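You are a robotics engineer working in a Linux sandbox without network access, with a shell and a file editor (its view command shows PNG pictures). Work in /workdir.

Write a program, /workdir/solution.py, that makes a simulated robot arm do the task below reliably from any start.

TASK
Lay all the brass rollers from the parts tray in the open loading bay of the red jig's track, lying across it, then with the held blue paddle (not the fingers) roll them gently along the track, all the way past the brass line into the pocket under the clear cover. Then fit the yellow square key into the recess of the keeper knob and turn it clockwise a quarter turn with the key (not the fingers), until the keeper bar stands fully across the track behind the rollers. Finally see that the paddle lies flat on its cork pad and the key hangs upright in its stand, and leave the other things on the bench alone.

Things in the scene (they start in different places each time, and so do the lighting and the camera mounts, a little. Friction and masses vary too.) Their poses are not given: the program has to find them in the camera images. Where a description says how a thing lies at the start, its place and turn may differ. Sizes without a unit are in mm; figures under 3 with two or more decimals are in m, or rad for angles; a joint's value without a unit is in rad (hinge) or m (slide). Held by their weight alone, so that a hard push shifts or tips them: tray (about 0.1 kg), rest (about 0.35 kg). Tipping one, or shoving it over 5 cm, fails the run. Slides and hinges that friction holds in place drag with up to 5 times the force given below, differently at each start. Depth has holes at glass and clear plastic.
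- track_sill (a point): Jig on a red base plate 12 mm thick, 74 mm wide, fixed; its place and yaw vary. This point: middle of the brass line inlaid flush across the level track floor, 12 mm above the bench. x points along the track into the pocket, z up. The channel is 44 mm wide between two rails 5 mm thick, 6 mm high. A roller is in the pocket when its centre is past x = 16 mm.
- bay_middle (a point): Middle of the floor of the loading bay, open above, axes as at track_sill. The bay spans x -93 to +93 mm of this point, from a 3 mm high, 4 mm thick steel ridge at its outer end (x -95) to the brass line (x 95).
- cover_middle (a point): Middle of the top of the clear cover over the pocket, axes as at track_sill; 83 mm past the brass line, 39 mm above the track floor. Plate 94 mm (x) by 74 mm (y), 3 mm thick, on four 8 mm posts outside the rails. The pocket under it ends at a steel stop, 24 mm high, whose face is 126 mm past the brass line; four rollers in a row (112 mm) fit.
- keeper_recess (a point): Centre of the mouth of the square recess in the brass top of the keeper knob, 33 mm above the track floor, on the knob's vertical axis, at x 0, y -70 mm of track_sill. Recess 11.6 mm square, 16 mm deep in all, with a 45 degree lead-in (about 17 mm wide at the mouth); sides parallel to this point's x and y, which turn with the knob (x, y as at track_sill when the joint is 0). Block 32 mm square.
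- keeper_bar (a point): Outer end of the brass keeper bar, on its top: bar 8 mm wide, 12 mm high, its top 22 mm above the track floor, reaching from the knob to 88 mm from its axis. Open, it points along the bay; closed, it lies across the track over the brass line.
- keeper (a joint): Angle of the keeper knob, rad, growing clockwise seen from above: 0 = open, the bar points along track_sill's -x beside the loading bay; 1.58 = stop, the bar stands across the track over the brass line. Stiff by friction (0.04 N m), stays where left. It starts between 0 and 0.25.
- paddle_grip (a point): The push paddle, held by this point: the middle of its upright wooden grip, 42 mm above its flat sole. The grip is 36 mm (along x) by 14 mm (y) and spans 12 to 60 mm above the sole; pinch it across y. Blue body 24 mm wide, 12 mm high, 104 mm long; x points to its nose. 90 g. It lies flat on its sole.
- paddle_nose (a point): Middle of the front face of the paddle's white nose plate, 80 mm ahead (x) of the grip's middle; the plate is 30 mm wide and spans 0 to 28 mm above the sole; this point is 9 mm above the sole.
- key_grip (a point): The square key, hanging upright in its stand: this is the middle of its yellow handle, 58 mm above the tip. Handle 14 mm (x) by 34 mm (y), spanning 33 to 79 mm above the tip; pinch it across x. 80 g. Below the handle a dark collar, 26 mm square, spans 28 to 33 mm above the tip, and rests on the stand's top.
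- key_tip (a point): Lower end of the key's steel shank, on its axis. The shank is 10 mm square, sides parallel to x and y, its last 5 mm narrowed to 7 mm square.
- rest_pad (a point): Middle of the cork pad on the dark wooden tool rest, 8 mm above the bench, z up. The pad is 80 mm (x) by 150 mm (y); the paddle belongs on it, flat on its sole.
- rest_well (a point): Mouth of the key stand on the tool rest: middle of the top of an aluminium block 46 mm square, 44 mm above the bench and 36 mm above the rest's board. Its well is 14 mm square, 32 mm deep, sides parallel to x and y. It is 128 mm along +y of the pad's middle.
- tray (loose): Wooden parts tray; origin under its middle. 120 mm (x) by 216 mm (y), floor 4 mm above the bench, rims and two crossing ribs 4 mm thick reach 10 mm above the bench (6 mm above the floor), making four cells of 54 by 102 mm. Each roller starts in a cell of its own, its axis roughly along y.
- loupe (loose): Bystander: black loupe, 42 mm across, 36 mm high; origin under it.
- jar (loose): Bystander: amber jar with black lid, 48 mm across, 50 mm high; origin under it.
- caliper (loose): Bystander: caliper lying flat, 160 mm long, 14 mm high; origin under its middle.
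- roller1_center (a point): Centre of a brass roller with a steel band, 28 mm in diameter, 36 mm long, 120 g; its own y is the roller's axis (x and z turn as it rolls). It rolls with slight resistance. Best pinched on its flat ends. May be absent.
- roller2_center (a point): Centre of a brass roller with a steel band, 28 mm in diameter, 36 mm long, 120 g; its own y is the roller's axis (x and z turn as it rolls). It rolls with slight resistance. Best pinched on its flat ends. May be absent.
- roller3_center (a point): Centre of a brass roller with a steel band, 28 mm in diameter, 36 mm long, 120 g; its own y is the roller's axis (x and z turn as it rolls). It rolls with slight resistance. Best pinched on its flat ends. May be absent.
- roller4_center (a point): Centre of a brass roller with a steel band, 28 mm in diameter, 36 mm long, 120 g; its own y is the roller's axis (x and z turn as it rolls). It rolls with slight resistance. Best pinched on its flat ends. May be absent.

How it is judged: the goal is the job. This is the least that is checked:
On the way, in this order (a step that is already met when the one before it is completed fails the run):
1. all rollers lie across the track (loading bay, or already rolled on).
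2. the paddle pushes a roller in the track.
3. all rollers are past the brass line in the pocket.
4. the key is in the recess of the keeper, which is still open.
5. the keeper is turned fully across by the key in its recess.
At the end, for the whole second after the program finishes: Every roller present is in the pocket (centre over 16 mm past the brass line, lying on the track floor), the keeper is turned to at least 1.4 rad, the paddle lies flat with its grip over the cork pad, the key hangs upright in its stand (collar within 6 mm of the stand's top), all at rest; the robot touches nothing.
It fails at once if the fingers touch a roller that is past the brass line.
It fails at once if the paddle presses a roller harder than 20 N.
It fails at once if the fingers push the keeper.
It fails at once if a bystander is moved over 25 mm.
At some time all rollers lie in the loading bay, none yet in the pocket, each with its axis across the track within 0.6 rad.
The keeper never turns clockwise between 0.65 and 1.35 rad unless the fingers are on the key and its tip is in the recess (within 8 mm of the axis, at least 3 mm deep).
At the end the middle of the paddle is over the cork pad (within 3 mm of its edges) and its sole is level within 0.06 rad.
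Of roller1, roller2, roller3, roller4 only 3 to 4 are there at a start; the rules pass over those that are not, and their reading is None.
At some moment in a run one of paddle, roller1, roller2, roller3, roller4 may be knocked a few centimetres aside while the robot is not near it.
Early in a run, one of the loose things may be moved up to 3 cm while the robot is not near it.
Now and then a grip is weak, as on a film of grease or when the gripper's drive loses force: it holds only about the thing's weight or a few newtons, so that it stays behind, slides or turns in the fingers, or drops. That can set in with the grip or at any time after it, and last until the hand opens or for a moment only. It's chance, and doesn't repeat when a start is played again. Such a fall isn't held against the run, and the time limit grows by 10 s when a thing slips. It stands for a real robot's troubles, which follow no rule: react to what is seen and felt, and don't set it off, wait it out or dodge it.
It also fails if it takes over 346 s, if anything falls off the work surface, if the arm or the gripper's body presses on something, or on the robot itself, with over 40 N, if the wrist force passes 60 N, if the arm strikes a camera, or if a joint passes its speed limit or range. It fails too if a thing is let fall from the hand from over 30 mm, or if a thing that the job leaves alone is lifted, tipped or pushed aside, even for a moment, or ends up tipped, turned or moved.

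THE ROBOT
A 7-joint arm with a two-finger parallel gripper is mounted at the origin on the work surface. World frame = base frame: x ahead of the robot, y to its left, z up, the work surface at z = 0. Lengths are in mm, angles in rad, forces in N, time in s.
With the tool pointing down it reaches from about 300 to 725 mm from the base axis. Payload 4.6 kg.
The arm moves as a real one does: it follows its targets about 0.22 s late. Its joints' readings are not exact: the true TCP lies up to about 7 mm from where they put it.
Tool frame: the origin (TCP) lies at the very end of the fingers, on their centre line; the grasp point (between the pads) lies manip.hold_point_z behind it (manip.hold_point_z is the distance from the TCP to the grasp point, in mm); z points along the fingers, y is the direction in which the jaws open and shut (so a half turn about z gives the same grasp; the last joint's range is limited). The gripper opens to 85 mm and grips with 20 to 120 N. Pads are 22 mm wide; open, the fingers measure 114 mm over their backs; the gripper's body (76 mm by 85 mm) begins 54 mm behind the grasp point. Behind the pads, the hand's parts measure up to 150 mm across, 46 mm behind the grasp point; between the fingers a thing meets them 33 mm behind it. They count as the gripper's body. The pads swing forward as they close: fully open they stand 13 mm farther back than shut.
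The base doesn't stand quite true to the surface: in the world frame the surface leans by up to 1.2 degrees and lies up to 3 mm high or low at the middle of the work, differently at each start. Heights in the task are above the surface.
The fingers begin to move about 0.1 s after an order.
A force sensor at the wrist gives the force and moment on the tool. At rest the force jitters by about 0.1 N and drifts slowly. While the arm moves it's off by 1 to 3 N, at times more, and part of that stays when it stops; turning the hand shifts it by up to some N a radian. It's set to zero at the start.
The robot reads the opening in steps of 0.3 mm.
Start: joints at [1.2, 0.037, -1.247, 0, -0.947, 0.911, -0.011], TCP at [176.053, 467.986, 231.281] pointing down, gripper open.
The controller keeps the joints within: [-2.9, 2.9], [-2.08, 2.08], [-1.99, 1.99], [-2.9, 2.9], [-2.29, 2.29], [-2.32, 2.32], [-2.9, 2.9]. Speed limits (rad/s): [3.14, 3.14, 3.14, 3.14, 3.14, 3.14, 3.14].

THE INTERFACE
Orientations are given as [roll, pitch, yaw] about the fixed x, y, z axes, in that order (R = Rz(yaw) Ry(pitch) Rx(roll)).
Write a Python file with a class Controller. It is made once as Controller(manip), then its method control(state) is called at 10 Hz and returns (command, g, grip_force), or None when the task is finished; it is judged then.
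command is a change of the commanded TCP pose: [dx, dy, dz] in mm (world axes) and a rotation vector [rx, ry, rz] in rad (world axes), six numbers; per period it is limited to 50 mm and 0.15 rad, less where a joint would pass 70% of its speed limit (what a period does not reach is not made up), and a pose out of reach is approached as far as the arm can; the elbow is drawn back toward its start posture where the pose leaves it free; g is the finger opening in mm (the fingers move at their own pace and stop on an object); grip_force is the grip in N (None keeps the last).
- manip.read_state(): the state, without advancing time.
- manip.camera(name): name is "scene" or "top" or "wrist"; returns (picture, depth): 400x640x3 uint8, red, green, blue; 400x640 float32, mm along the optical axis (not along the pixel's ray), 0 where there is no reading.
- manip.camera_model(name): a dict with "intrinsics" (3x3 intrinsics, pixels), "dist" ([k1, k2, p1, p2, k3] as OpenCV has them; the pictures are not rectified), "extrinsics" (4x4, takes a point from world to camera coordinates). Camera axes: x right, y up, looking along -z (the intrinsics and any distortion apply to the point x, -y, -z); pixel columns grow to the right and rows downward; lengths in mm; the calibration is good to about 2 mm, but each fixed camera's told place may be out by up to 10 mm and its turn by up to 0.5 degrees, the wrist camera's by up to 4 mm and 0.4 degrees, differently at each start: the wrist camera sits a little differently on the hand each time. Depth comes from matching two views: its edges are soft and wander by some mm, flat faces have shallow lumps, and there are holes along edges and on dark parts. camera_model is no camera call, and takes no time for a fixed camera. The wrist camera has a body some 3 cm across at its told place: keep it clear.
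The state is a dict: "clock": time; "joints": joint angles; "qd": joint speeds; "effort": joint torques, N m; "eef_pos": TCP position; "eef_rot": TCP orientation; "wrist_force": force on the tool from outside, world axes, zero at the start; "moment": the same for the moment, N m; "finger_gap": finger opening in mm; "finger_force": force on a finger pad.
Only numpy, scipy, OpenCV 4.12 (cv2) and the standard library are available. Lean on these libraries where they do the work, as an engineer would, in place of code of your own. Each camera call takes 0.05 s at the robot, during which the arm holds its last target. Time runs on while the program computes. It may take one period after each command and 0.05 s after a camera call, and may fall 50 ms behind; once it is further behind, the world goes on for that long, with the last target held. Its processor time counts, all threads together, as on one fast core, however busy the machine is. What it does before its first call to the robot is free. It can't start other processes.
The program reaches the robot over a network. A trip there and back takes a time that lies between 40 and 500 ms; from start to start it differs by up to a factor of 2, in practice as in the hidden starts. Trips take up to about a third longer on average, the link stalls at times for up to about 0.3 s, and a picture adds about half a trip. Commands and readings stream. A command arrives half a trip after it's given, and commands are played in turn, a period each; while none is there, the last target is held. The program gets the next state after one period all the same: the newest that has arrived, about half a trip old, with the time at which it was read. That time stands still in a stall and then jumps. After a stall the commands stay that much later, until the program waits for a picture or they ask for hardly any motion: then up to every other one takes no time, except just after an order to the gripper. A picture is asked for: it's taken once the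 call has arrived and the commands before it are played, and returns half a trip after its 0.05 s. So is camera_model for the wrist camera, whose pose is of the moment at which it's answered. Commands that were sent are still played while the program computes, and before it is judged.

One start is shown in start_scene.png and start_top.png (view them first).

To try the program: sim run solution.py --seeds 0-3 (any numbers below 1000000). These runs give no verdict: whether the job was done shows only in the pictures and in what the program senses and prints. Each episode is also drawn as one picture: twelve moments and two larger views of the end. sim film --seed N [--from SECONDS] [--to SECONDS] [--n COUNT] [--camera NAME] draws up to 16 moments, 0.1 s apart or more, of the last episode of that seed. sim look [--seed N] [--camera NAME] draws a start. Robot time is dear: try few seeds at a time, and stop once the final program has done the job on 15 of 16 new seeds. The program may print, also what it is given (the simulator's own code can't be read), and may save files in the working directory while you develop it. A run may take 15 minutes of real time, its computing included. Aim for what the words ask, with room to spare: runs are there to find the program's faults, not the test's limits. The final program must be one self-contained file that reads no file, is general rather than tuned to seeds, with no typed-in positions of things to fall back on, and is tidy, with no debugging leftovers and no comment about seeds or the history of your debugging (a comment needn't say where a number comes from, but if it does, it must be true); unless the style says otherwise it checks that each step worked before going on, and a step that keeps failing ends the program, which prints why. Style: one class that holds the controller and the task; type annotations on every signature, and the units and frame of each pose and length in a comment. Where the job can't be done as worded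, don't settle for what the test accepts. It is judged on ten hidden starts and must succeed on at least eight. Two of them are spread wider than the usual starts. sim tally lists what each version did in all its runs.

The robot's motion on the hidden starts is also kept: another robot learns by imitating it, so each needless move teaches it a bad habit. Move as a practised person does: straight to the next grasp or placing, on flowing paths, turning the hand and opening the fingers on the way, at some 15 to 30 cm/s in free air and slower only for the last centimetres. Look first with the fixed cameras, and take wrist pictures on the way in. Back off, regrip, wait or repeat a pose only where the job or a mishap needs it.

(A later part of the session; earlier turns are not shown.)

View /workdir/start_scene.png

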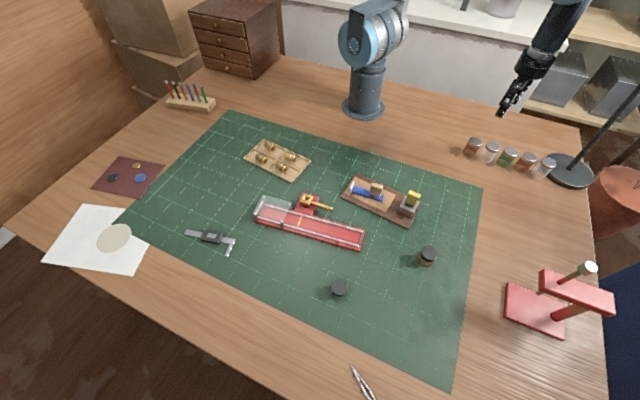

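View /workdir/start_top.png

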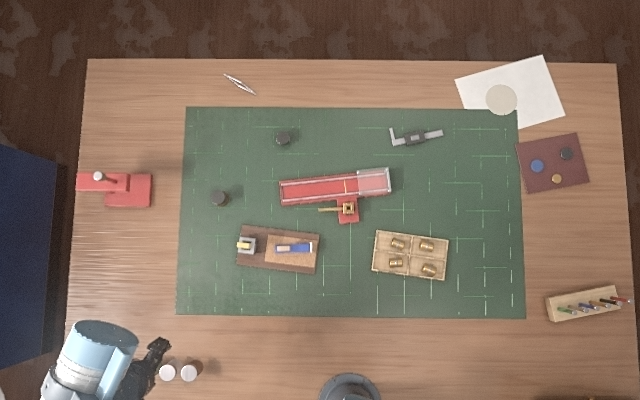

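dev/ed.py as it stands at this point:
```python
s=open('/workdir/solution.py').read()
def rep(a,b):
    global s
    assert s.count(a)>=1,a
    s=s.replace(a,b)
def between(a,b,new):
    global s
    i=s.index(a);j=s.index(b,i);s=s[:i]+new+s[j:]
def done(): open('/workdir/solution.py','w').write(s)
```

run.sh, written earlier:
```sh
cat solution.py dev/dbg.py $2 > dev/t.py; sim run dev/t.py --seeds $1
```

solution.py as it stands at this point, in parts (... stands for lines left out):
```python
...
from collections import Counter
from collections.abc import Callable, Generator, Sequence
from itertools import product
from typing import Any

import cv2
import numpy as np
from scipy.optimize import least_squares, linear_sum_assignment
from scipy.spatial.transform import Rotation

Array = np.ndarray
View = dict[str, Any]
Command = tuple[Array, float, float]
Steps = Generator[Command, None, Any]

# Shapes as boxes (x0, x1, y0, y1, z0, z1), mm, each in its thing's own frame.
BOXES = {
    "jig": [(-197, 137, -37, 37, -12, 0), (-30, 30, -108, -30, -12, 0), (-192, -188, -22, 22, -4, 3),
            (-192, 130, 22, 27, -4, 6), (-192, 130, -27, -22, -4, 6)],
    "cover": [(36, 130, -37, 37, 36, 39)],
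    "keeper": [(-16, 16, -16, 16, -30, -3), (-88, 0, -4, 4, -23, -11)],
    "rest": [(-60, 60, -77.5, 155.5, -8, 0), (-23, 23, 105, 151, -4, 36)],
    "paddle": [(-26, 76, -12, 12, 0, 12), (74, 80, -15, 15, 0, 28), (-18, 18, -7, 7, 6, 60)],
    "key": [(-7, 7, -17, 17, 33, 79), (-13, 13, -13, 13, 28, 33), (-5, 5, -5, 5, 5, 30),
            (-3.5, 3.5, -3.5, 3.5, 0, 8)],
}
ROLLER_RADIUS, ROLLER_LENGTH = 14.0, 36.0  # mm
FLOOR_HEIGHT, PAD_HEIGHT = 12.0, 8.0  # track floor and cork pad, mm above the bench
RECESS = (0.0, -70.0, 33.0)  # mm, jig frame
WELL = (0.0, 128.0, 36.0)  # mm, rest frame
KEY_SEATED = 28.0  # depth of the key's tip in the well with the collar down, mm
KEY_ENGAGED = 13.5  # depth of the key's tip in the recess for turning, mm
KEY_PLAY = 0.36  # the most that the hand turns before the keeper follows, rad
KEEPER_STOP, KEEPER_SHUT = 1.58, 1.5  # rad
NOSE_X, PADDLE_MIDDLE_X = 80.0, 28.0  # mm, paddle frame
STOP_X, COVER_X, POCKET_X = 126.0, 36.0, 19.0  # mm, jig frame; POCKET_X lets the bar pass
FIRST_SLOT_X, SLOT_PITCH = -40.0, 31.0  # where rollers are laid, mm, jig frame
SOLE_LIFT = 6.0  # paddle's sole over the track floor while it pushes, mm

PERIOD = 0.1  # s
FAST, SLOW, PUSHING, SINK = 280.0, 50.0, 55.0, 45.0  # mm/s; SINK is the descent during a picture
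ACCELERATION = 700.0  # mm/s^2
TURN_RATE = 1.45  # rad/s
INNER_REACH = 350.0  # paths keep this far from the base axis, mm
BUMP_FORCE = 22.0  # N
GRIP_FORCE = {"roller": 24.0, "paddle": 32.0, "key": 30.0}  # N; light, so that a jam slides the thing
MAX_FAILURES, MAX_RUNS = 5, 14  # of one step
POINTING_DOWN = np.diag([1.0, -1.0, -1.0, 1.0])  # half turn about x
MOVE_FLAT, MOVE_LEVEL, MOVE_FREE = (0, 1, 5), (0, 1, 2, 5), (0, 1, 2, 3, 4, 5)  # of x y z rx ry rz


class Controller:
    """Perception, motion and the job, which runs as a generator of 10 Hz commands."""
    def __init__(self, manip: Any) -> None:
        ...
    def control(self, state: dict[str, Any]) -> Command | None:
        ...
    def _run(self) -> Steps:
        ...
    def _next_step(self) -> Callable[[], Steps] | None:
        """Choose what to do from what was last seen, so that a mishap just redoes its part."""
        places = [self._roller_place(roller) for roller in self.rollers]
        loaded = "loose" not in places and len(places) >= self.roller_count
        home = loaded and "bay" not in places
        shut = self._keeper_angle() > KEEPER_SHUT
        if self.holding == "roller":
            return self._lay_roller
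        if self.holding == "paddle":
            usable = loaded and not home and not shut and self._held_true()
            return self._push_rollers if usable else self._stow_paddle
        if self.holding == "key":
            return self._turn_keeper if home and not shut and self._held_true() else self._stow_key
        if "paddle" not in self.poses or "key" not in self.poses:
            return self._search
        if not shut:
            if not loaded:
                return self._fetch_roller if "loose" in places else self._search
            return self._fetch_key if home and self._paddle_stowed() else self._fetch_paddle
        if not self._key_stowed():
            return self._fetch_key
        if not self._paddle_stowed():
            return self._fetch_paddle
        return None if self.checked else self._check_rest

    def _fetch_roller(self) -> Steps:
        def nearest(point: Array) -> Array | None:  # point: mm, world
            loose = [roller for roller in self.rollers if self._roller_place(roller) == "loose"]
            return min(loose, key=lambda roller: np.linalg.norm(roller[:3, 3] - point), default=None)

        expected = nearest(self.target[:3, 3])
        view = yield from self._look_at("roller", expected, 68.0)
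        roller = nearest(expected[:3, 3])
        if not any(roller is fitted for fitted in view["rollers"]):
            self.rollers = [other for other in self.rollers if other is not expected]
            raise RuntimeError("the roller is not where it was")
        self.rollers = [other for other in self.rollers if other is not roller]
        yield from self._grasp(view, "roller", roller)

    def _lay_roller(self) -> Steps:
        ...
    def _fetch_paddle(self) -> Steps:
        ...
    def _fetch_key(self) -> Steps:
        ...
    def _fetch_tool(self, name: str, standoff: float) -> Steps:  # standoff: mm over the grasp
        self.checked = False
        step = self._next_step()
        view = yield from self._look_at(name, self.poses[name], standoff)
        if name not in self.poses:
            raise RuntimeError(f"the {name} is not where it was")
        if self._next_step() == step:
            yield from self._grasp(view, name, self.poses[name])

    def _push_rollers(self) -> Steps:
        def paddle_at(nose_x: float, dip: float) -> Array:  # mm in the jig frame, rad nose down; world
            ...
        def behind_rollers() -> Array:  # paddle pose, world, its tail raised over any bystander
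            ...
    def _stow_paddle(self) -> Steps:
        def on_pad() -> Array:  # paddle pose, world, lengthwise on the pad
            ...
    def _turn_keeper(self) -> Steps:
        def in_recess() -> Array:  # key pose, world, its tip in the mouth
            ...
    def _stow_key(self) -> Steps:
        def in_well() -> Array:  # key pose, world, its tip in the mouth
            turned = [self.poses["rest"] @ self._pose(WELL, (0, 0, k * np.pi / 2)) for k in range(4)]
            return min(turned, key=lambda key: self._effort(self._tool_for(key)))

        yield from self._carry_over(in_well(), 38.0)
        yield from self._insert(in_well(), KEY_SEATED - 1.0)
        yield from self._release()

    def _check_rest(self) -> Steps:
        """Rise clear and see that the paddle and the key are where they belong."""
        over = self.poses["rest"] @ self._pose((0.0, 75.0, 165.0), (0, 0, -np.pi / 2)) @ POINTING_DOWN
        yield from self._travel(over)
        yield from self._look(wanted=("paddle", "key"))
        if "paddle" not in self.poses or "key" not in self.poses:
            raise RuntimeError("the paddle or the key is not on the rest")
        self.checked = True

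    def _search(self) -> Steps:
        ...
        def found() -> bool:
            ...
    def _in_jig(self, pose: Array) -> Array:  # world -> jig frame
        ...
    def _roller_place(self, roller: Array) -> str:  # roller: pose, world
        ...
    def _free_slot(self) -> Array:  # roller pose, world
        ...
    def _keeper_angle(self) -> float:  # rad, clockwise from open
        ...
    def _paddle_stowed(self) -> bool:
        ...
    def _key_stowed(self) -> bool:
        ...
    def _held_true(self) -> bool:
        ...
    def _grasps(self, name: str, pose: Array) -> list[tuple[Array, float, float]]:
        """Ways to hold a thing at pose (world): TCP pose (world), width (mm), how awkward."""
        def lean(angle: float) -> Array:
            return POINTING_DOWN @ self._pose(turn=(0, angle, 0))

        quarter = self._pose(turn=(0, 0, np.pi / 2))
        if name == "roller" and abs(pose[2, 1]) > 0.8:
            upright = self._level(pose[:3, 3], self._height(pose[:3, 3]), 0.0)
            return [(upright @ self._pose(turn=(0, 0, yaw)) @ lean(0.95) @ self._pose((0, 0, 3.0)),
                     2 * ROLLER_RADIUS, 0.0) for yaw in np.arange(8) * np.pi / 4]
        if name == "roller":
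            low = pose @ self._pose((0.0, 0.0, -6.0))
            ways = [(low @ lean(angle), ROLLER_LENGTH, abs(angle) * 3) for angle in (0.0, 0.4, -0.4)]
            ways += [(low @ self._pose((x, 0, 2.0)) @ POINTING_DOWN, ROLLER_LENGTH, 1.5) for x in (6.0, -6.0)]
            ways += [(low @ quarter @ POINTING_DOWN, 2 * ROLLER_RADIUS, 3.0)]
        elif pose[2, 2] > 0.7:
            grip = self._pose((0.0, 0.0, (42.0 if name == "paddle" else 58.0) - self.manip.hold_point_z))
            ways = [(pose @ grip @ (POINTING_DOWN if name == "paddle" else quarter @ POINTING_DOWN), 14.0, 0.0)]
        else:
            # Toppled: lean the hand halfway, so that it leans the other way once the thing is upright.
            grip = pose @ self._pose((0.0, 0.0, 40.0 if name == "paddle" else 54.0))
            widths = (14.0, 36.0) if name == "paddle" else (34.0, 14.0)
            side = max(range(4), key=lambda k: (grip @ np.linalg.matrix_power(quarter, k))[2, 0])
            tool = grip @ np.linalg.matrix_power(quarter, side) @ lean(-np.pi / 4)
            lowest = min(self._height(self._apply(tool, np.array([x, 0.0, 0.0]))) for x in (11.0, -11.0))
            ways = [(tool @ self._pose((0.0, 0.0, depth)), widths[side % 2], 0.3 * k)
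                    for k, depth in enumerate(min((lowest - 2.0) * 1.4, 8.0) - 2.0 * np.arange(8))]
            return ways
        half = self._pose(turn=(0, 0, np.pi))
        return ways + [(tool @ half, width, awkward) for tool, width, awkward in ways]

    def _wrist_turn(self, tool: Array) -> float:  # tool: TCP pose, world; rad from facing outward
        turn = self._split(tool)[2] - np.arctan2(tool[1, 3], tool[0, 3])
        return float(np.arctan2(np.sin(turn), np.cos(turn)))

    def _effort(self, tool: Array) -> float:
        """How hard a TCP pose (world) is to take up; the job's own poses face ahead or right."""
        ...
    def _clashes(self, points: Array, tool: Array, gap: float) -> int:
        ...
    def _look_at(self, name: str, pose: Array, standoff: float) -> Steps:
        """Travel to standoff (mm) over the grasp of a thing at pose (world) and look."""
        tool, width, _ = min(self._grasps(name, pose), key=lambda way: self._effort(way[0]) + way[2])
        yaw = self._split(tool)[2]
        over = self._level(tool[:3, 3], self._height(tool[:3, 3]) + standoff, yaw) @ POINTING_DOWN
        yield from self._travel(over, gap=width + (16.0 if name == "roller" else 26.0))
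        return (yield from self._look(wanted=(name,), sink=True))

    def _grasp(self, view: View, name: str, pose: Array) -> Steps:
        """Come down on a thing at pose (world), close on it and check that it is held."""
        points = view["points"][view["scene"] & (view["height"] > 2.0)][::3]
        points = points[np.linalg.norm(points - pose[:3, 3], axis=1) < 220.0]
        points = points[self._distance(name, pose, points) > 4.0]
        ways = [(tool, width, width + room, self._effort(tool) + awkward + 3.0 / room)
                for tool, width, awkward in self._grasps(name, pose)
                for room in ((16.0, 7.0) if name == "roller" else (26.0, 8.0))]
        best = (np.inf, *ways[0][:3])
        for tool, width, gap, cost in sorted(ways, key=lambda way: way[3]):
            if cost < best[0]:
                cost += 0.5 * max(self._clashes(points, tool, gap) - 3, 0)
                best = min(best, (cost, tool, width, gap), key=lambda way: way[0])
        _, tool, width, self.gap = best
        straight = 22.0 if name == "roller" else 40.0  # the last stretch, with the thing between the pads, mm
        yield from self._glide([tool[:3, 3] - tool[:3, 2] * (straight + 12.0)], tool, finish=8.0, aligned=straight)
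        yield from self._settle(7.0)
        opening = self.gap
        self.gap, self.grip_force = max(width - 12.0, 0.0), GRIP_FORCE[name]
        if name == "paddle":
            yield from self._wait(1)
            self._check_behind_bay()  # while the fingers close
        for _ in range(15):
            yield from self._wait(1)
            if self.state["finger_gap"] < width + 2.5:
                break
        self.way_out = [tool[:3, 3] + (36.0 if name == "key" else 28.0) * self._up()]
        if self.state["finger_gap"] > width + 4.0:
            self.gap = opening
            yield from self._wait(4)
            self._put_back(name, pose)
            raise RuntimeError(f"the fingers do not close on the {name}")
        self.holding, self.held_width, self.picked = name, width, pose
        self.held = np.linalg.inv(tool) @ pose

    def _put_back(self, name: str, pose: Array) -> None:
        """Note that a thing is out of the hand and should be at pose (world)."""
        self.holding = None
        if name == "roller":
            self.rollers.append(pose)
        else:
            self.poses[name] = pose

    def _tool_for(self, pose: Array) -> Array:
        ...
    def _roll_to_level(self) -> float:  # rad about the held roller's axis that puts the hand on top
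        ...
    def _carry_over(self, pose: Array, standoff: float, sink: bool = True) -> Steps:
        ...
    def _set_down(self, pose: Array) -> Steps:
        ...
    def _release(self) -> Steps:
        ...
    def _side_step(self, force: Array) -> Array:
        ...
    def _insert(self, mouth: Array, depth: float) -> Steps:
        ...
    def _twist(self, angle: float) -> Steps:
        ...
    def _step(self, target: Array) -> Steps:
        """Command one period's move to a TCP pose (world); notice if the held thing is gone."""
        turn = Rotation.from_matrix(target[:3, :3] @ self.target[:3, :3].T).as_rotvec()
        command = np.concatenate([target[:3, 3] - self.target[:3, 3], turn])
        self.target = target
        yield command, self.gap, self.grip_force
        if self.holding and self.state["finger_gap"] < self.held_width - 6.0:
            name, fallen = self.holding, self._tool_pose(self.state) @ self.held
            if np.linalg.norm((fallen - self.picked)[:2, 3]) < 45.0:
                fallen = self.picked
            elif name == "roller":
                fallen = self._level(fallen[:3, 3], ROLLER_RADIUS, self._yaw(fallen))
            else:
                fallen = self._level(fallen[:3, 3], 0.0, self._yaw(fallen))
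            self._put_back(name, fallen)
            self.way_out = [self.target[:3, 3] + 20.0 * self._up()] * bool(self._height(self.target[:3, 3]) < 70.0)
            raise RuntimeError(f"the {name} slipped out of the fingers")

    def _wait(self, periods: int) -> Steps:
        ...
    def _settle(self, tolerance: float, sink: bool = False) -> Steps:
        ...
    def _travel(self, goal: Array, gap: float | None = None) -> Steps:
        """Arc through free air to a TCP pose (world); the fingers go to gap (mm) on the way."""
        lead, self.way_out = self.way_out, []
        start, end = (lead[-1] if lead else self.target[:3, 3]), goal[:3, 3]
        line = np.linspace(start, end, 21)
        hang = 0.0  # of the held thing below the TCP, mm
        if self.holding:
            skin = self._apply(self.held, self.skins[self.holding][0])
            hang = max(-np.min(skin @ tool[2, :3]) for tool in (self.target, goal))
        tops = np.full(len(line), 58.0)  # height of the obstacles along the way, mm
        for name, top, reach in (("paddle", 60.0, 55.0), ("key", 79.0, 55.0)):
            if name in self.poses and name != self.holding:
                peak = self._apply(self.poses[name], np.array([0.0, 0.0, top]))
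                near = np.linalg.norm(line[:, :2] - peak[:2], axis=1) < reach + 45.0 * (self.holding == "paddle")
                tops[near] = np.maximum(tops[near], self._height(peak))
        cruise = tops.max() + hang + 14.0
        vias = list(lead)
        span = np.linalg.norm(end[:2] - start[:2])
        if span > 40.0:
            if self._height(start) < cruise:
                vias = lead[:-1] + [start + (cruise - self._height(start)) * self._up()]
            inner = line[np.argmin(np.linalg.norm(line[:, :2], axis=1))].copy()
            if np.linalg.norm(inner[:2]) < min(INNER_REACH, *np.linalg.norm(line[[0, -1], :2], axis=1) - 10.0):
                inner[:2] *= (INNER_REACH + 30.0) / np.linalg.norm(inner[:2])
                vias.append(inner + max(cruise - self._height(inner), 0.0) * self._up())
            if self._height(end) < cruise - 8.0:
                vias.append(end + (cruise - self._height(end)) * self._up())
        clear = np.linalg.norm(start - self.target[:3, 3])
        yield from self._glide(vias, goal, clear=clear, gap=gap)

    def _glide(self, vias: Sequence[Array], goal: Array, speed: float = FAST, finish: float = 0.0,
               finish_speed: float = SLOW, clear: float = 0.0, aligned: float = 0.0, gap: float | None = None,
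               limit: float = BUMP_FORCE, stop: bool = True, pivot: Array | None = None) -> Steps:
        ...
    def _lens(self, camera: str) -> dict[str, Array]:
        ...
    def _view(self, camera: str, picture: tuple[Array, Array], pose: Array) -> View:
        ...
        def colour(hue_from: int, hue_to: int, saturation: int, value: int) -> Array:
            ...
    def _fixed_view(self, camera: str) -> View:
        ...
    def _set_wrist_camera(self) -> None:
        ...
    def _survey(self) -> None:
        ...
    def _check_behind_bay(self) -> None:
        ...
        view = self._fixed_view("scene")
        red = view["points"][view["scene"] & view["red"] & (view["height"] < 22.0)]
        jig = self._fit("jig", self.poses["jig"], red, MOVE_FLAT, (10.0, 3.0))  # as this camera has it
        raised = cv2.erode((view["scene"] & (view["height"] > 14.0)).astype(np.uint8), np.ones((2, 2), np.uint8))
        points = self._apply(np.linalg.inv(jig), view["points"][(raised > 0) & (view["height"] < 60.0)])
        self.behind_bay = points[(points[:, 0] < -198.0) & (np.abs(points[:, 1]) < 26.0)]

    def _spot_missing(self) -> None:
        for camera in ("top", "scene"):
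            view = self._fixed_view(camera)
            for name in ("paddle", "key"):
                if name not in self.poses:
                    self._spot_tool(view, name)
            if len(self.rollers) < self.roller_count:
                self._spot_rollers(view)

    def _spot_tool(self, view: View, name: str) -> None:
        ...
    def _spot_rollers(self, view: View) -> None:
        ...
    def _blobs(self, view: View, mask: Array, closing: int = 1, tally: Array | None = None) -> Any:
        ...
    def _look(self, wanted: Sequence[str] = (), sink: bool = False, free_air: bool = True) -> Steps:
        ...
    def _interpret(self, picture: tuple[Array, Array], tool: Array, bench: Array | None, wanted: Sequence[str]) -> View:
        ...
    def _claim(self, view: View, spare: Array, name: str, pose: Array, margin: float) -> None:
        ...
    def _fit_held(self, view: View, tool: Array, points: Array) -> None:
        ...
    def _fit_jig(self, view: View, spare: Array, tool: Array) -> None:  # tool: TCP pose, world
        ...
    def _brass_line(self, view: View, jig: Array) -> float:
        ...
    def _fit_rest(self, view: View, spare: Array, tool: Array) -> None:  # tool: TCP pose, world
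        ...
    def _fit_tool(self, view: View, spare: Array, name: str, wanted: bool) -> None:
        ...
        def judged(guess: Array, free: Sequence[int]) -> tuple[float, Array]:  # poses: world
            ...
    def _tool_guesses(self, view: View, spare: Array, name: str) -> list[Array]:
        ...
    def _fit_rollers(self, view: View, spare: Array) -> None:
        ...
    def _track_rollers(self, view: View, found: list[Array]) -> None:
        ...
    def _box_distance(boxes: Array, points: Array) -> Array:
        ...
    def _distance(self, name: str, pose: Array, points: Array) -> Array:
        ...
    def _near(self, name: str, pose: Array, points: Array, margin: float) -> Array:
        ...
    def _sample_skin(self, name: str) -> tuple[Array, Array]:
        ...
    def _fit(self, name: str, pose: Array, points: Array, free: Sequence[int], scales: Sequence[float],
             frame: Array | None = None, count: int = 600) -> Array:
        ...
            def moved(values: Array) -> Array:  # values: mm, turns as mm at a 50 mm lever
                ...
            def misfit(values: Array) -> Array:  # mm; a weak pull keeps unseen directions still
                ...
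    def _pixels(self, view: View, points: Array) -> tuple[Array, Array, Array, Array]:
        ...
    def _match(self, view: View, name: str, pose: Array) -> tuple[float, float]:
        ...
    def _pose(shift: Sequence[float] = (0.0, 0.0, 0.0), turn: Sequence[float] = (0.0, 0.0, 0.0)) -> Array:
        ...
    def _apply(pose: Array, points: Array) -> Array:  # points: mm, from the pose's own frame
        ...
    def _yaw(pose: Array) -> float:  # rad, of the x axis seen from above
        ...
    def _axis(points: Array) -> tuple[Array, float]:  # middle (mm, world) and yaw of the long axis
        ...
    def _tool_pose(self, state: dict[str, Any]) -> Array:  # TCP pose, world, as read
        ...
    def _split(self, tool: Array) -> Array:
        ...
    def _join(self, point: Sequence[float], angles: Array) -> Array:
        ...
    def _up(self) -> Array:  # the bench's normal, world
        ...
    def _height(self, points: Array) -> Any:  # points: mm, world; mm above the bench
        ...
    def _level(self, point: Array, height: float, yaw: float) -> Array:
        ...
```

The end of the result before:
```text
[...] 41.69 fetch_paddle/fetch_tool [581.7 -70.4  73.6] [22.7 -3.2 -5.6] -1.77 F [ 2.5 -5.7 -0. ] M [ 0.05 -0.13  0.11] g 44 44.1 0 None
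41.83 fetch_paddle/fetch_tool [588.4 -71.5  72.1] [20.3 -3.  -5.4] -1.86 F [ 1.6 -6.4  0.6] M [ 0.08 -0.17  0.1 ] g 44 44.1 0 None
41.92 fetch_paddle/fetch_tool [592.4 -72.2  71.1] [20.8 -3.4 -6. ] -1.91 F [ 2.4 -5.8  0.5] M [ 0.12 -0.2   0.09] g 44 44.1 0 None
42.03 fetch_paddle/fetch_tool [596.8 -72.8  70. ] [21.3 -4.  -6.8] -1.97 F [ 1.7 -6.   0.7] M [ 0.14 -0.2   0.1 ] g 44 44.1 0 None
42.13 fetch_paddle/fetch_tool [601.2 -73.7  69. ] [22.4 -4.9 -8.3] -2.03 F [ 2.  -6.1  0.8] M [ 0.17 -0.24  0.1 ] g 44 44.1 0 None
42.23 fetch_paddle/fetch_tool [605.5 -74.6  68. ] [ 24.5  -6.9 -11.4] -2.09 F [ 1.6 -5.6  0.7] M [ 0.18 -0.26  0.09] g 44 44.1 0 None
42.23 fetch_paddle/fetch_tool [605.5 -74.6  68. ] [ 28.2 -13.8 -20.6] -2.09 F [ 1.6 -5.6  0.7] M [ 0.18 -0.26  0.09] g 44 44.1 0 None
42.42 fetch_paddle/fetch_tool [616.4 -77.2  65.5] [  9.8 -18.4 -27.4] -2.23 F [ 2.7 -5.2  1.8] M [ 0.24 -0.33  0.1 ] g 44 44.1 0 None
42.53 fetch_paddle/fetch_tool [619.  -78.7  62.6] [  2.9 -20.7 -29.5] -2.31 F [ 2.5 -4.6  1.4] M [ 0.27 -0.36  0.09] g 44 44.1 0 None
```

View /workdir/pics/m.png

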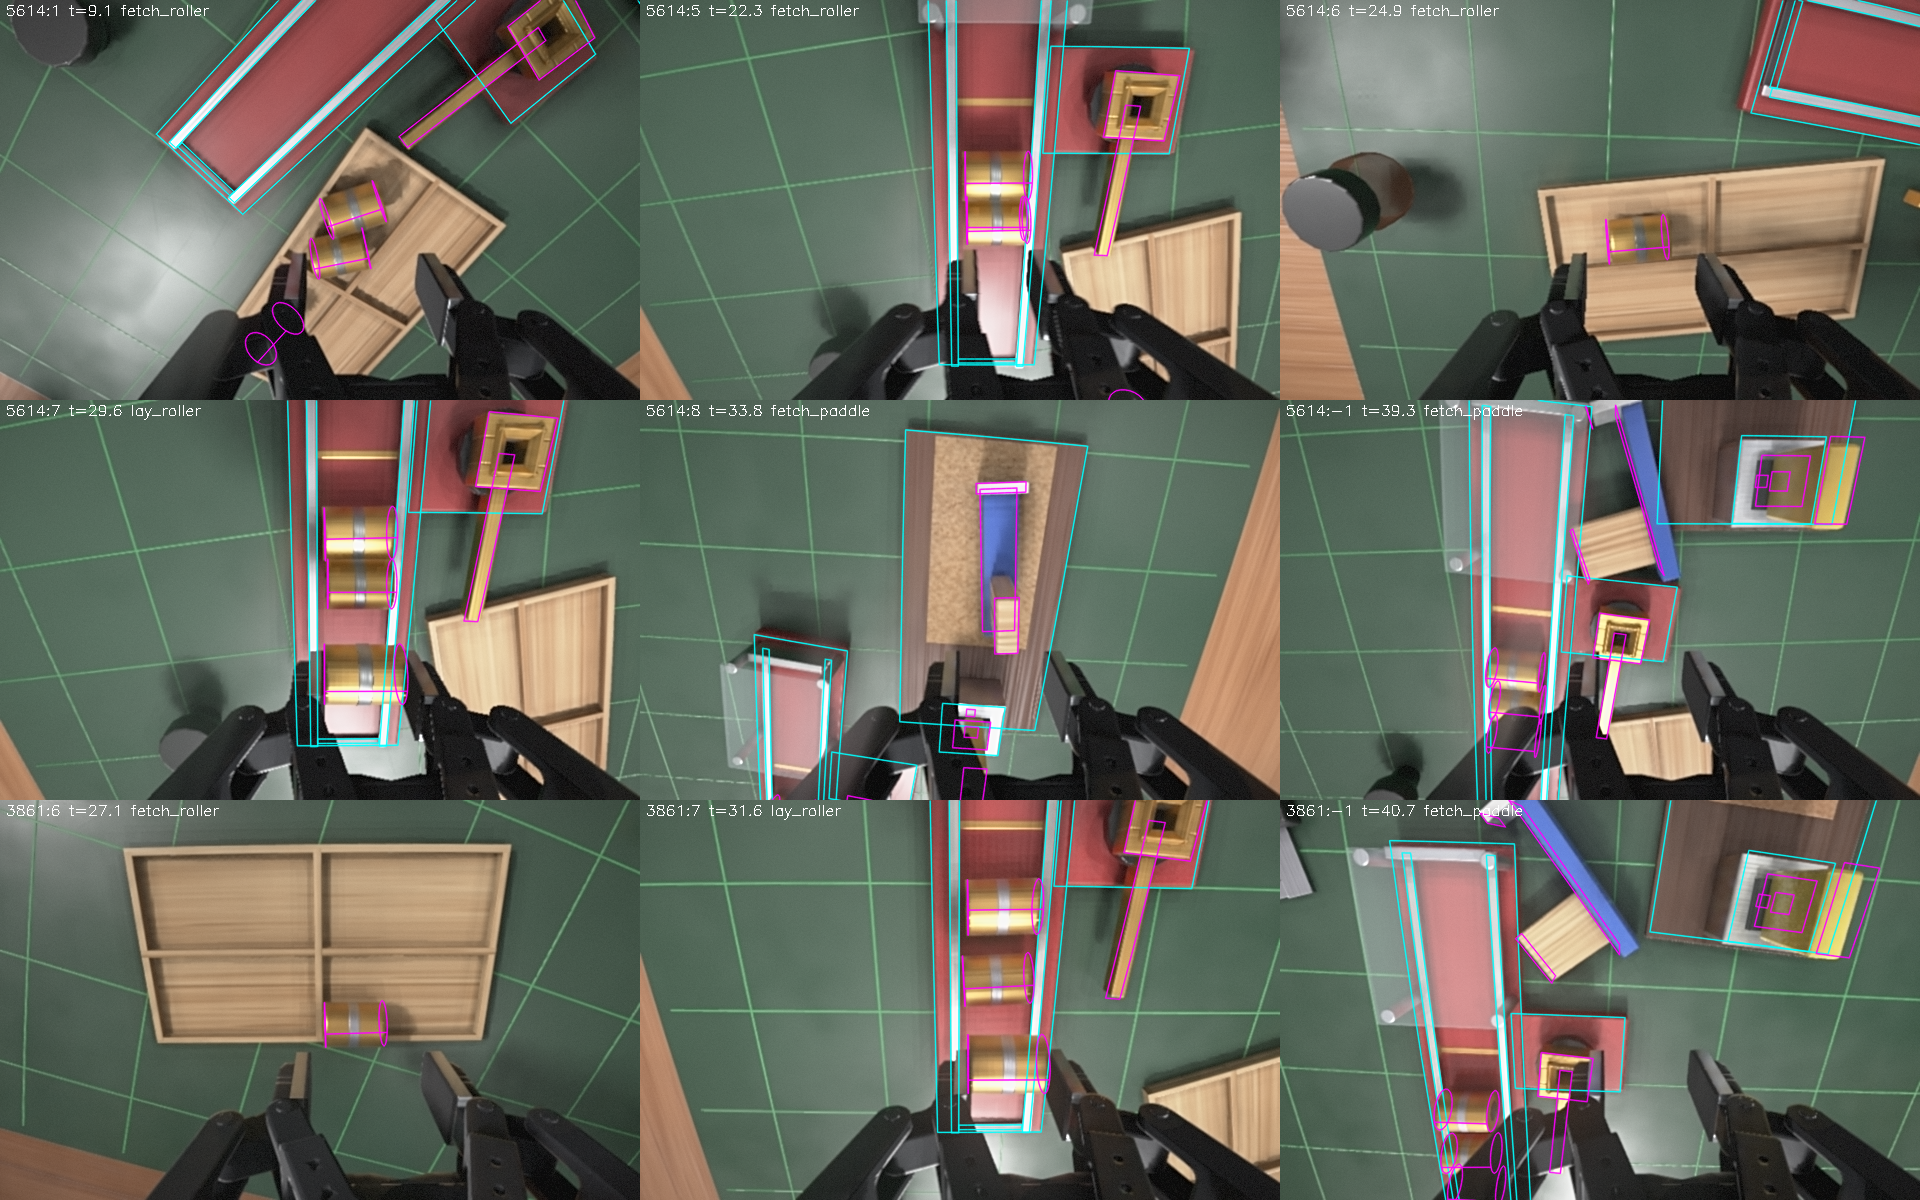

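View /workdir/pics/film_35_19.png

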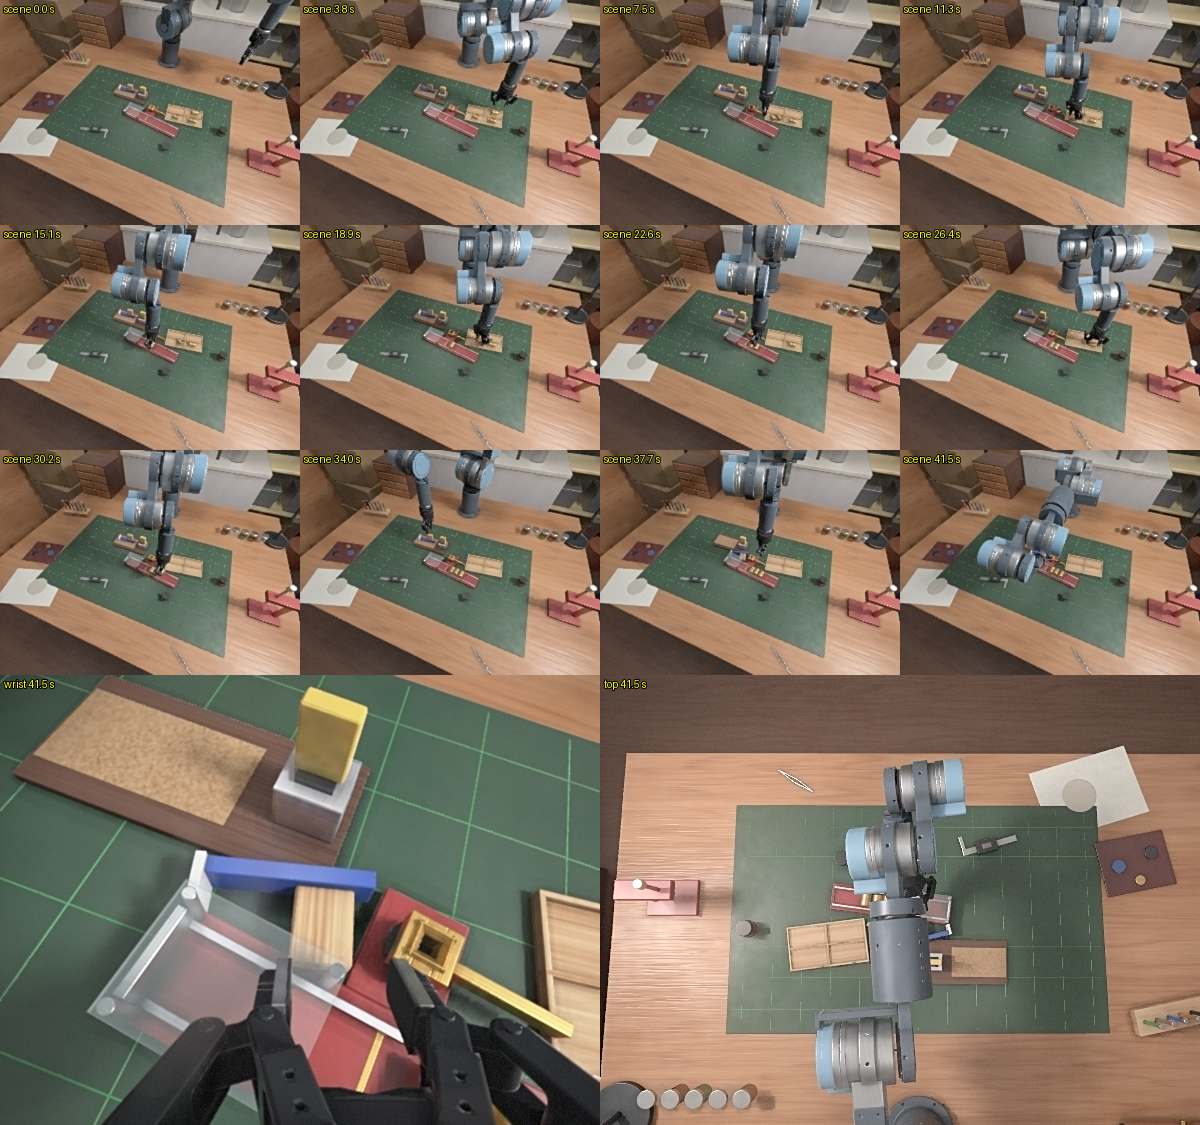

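```bash
cd /workdir; python3 - <<'E'
import sys;sys.path.insert(0,'dev')
from ed import *
rep("from scipy.spatial.transform","from scipy.spatial import KDTree\nfrom scipy.spatial.transform")
rep('''    "cover": [(36, 130, -37, 37, 36, 39)],''','''    "cover": [(36, 130, -37, 37, 36, 39), *((x, x + 8, y, y + 8, 0, 38) for x in (36, 122) for y in (-37, 29))],''')
rep('''        if self.holding == "paddle":
            usable''','''        if self.holding and -self.held[2, 2] < np.cos(1.1):
            return self._lay_aside
        if self.holding == "paddle":
            usable''')
rep('''    def _check_rest(self)''','''    def _lay_aside(self) -> Steps:
        """Put a toppled tool down on a clear patch of bench, where the hand has room to right it."""
        name, lying = self.holding, self.target @ self.held
        clutter = self._clutter(5.5)
        clutter = clutter[np.linalg.norm((clutter - lying[:3, 3])[:, :2], axis=1) > 30.0]
        spots = np.mgrid[360:700:20, -360:361:20].reshape(2, -1).T.astype(float)
        room = KDTree(np.vstack([clutter, self._solids(name)])[:, :2]).query(spots)[0]  # mm
        merit = np.minimum(room, 110.0) - 0.08 * np.linalg.norm(spots - lying[:2, 3], axis=1)
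        spot = spots[np.argmax(merit - 1000.0 * (np.linalg.norm(spots, axis=1) > 680.0))]
        skin = self.skins[name][0] @ lying[:3, :3].T
        lying[:3, 3] = -np.array([*(skin[:, :2].min(axis=0) + skin[:, :2].max(axis=0)) / 2, skin[:, 2].min()])
        clutter = np.vstack([clutter[self._height(clutter) > 16.0], self._solids(name)])

        def cost(pose: Array) -> float:  # of laying it at pose (world) and righting it from there
            tool, width, _ = self._grasps(name, pose)[2]
            clashes = self._clashes(clutter, tool, width + 26.0)
            return self._effort(tool) + self._effort(self._tool_for(pose)) + 0.1 * clashes

        pose = min((self._level(spot, 0.0, yaw) @ lying for yaw in np.arange(12) * np.pi / 6), key=cost)
        yield from self._carry_over(pose, 70.0, sink=False)
        pose[2, 3] -= np.min(self._height(self._apply(pose, self.skins[name][0])))
        yield from self._set_down(pose)

    def _check_rest(self)''')
between("            # Toppled: lean the hand halfway","        half = self._pose(turn=(0, 0, np.pi))",'''            return self._toppled_grasps(name, pose)
''')
rep('''    def _wrist_turn(''','''    def _toppled_grasps(self, name: str, pose: Array) -> list[tuple[Array, float, float]]:
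        """As _grasps, for a paddle or key on its side.

        The first ways lean the hand halfway, so that it leans the other way once the thing is
        upright. The later ones come straight down and only serve to move it out of a corner.
        """
        frames = [pose @ self._pose((0.0, 0.0, 40.0 if name == "paddle" else 54.0), (0, 0, k * np.pi / 2))
                  for k in range(4)]
        side = max(range(4), key=lambda k: frames[k][2, 0])  # the one with x up
        width = ((14.0, 36.0) if name == "paddle" else (34.0, 14.0))[side % 2]
        leaning, plumb = (frames[side] @ POINTING_DOWN @ self._pose(turn=(0, -angle, 0)) for angle in (np.pi / 4, np.pi / 2))
        holds = [(leaning, width, 0.0), (plumb, width, 6.0)]
        if name == "paddle" and side % 2:
            for x in (30.0, 50.0):  # across its body
                across = plumb @ self._pose(turn=(0, 0, np.pi / 2))
                across[:3, 3] = self._apply(pose, np.array([x, 0.0, 6.0]))
                holds.append((across, 12.0, 6.5))
        holds += [(tool @ self._pose(turn=(0, 0, np.pi)), width, awkward) for tool, width, awkward in holds[1:]]
        ways = []
        for tool, width, awkward in holds:
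            lowest = np.min(self._height(self._apply(tool, np.array([[11.0, 0.0, 0.0], [-11.0, 0.0, 0.0]]))))
            deepest = min((lowest - 2.0) / -tool[2, 2], 6.0)  # of the TCP past the middle of the grip, mm
            ways += [(tool @ self._pose((0.0, 0.0, deepest - back)), width, awkward + 0.3 * back) for back in (0, 2.5, 5)]
        return ways

    def _solids(self, but: str | None) -> Array:
        """Surface points (mm, world) of the known things but one, with the cover that depth misses."""
        things = [(name, pose) for name, pose in self.poses.items() if name != but]
        things += [("cover", self.poses["jig"])] + [("roller", roller) for roller in self.rollers if but != "roller"]
        return np.vstack([self._apply(pose, self.skins[name][0]) for name, pose in things])

    def _wrist_turn(''')
between("        yaw = self._split(tool)[2]\n        over =","        return (yield from self._look(wanted",'''        gap, solids = width + OPENINGS[name][0], self._solids(name)
        over = self._level(tool[:3, 3], self._height(tool[:3, 3]) + standoff, self._split(tool)[2]) @ POINTING_DOWN
        while self._clashes(solids, over @ self._pose((0.0, 0.0, 30.0)), gap):
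            over[2, 3] += 15.0
        yield from self._travel(over, gap=gap)
''')
rep('''MAX_FAILURES, MAX''','''OPENINGS = {"roller": (16.0, 7.0), "paddle": (26.0, 8.0), "key": (26.0, 8.0)}  # over the width, mm: roomy, tight
MAX_FAILURES, MAX''')
between("    def _grasp(self","        yield from self._settle(7.0)",'''    def _choose_grasp(self, view: View, name: str, pose: Array) -> tuple[Array, float, float]:
        """Easiest clear grasp of a thing at pose (world): TCP pose (world), width and opening (mm)."""
        seen = view["points"][view["scene"] & (view["height"] > 2.5)][::3]
        seen = seen[np.linalg.norm(seen - pose[:3, 3], axis=1) < 220.0]
        seen, known = seen[self._distance(name, pose, seen) > 4.0], self._solids(name)
        if name != "roller" and pose[2, 2] < 0.7:  # a leaning hand reaches beyond the wrist picture
            clutter = self._clutter(20.0)
            known = np.vstack([known, clutter[self._distance(name, pose, clutter) > 45.0]])
        ways = [(self._effort(tool) + awkward + 3.0 / room, tool, width, width + room)
                for (tool, width, awkward), room in product(self._grasps(name, pose), OPENINGS[name])]
        for cost, tool, width, gap in sorted(ways, key=lambda way: way[0]):
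            stages = [tool] + [tool @ self._pose((0.0, 0.0, -35.0))] * bool(tool[2, 2] > -0.95)
            if cost < 12.0 and all(self._clashes(seen, stage, gap) < 6 and not self._clashes(known, stage, gap)
                                   for stage in stages):
                return tool, width, gap
        raise RuntimeError(f"the fingers have no room around the {name}")

    def _grasp(self, view: View, name: str, pose: Array) -> Steps:
        """Come down on a thing at pose (world), close on it and check that it is held."""
        tool, width, self.gap = self._choose_grasp(view, name, pose)
        if name == "roller":
            self.rollers = [other for other in self.rollers if other is not pose]
        aligned = 22.0 if name == "roller" else 40.0  # the last stretch, with the thing between the pads, mm
        vias = [tool[:3, 3] - tool[:3, 2] * (aligned + 12.0)]
        if tool[2, 2] > -0.95 or np.linalg.norm((tool - self.target)[:2, 3]) > 45.0:
            above = max(self._height(self.target[:3, 3]), 115.0 if tool[2, 2] > -0.95 else 80.0) - self._height(vias[0])
            vias.insert(0, vias[0] + max(above, 1.0) * self._up())
            aligned += above
        yield from self._glide(vias, tool, finish=8.0, aligned=aligned)
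''')
rep('''        self.rollers = [other for other in self.rollers if other is not roller]
        yield from self._grasp''','''        yield from self._grasp''')
rep('''        if name == "roller":
            self.rollers = [other for other in self.rollers if other is not pose]
        aligned''','''        aligned''')
rep('''            self._put_back(name, pose)
            raise RuntimeError(f"the fingers do not close on the {name}")
''','''            raise RuntimeError(f"the fingers do not close on the {name}")
        self.rollers = [other for other in self.rollers if other is not pose]
''')
between("            if np.linalg.norm((fallen - self.picked)","            self._put_back(name, fallen)",'''            if np.linalg.norm((fallen - self.picked)[:2, 3]) < 45.0:
                fallen = self.picked
            else:  # a guess, high enough for the next picture to take in where it may have bounced
                fallen = self._level(fallen[:3, 3], 60.0, self._yaw(fallen))
''')
between("        tops = np.full(len(line)","        vias = list(lead)",'''        solids = self._solids(self.holding)[::5]
        reach = 100.0 if self.holding == "paddle" else 50.0  # of the hand and its load from the path, mm
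        near = KDTree(line[:, :2]).query(solids[:, :2], distance_upper_bound=reach)[0] < reach
        cruise = np.max(self._height(solids[near]), initial=BYSTANDER_HEIGHT) + hang + 16.0
''')
rep("line = np.linspace(start, end, 21)","line = np.linspace(start, end, 41)")
rep("INNER_REACH =","BYSTANDER_HEIGHT = 54.0  # mm\nINNER_REACH =")
rep('''    def _spot_missing(self)''','''    def _clutter(self, height: float) -> Array:
        """Points (mm, world) over a height (mm) in the fixed cameras' pictures, below the raised hand."""
        points = []
        for view in map(self._fixed_view, ("top", "scene")):
            raised = (view["scene"] & view["sound"] & (view["height"] > height) & (view["height"] < 60.0)).astype(np.uint8)
            points.append(view["points"][cv2.erode(raised, np.ones((2, 2), np.uint8)) > 0])
        return np.vstack(points).astype(float)

    def _spot_missing(self)''')
done()
E
sh run.sh 19-20 dev/inj.py
```

```text
seed 19: ran (116.82 s, 1.28 s of it while the program computed)
  peaks (forces smoothed over 0.04 s; joint_speed as a share of its limit): {'wrist_N': 18.18, 'joint_speed': 0.44}
  printed:
    log 5614
    INJECT lay_roller 6.3 [460. 302.  50.]
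    7.1 s, lay roller: the roller slipped out of the fingers
    INJECT lay_roller 20.5 [576. 160.  84.]
    21.6 s, lay roller: the roller slipped out of the fingers
    22.9 s, fetch roller: the roller is not where it was
    INJECT push_rollers 37.3 [ 436. -134.   94.]
    38.1 s, push rollers: the paddle slipped out of the fingers
    INJECT turn_keeper 83.8 [450. -40.  83.]
    84.6 s, turn keeper: the key slipped out of the fingers
    86.4 s, fetch key: the key is not where it was
    91.6 s, search: a roller or a tool is nowhere to be seen
    97.3 s, search: a roller or a tool is nowhere to be seen
    103.1 s, search: a roller or a tool is nowhere to be seen
    108.8 s, search: a roller or a tool is nowhere to be seen
    114.6 s, search: a roller or a tool is nowhere to be seen
    Stopped: 'search' keeps failing (5 tries, 5 mishaps)
seed 20: ran (126.32 s, 1.2 s of it while the program computed)
  peaks (forces smoothed over 0.04 s; joint_speed as a share of its limit): {'wrist_N': 45.45, 'joint_speed': 0.54}
  printed:
    log 3861
    INJECT lay_roller 5.7 [435. 258.  60.]
    6.6 s, lay roller: the roller slipped out of the fingers
    INJECT lay_roller 21.5 [595.  93.  86.]
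    22.6 s, lay roller: the roller slipped out of the fingers
    INJECT push_rollers 38.4 [ 484. -233.  121.]
    39.1 s, push rollers: the paddle slipped out of the fingers
    INJECT turn_keeper 84.0 [ 498. -136.  101.]
    85.0 s, turn keeper: the key slipped out of the fingers
    Done: rollers in the pocket, keeper shut, paddle and key put away
seed 19 drawn, picture: /workdir/pics/film_37_19.png
seed 20 drawn, picture: /workdir/pics/film_37_20.png
2 run
```

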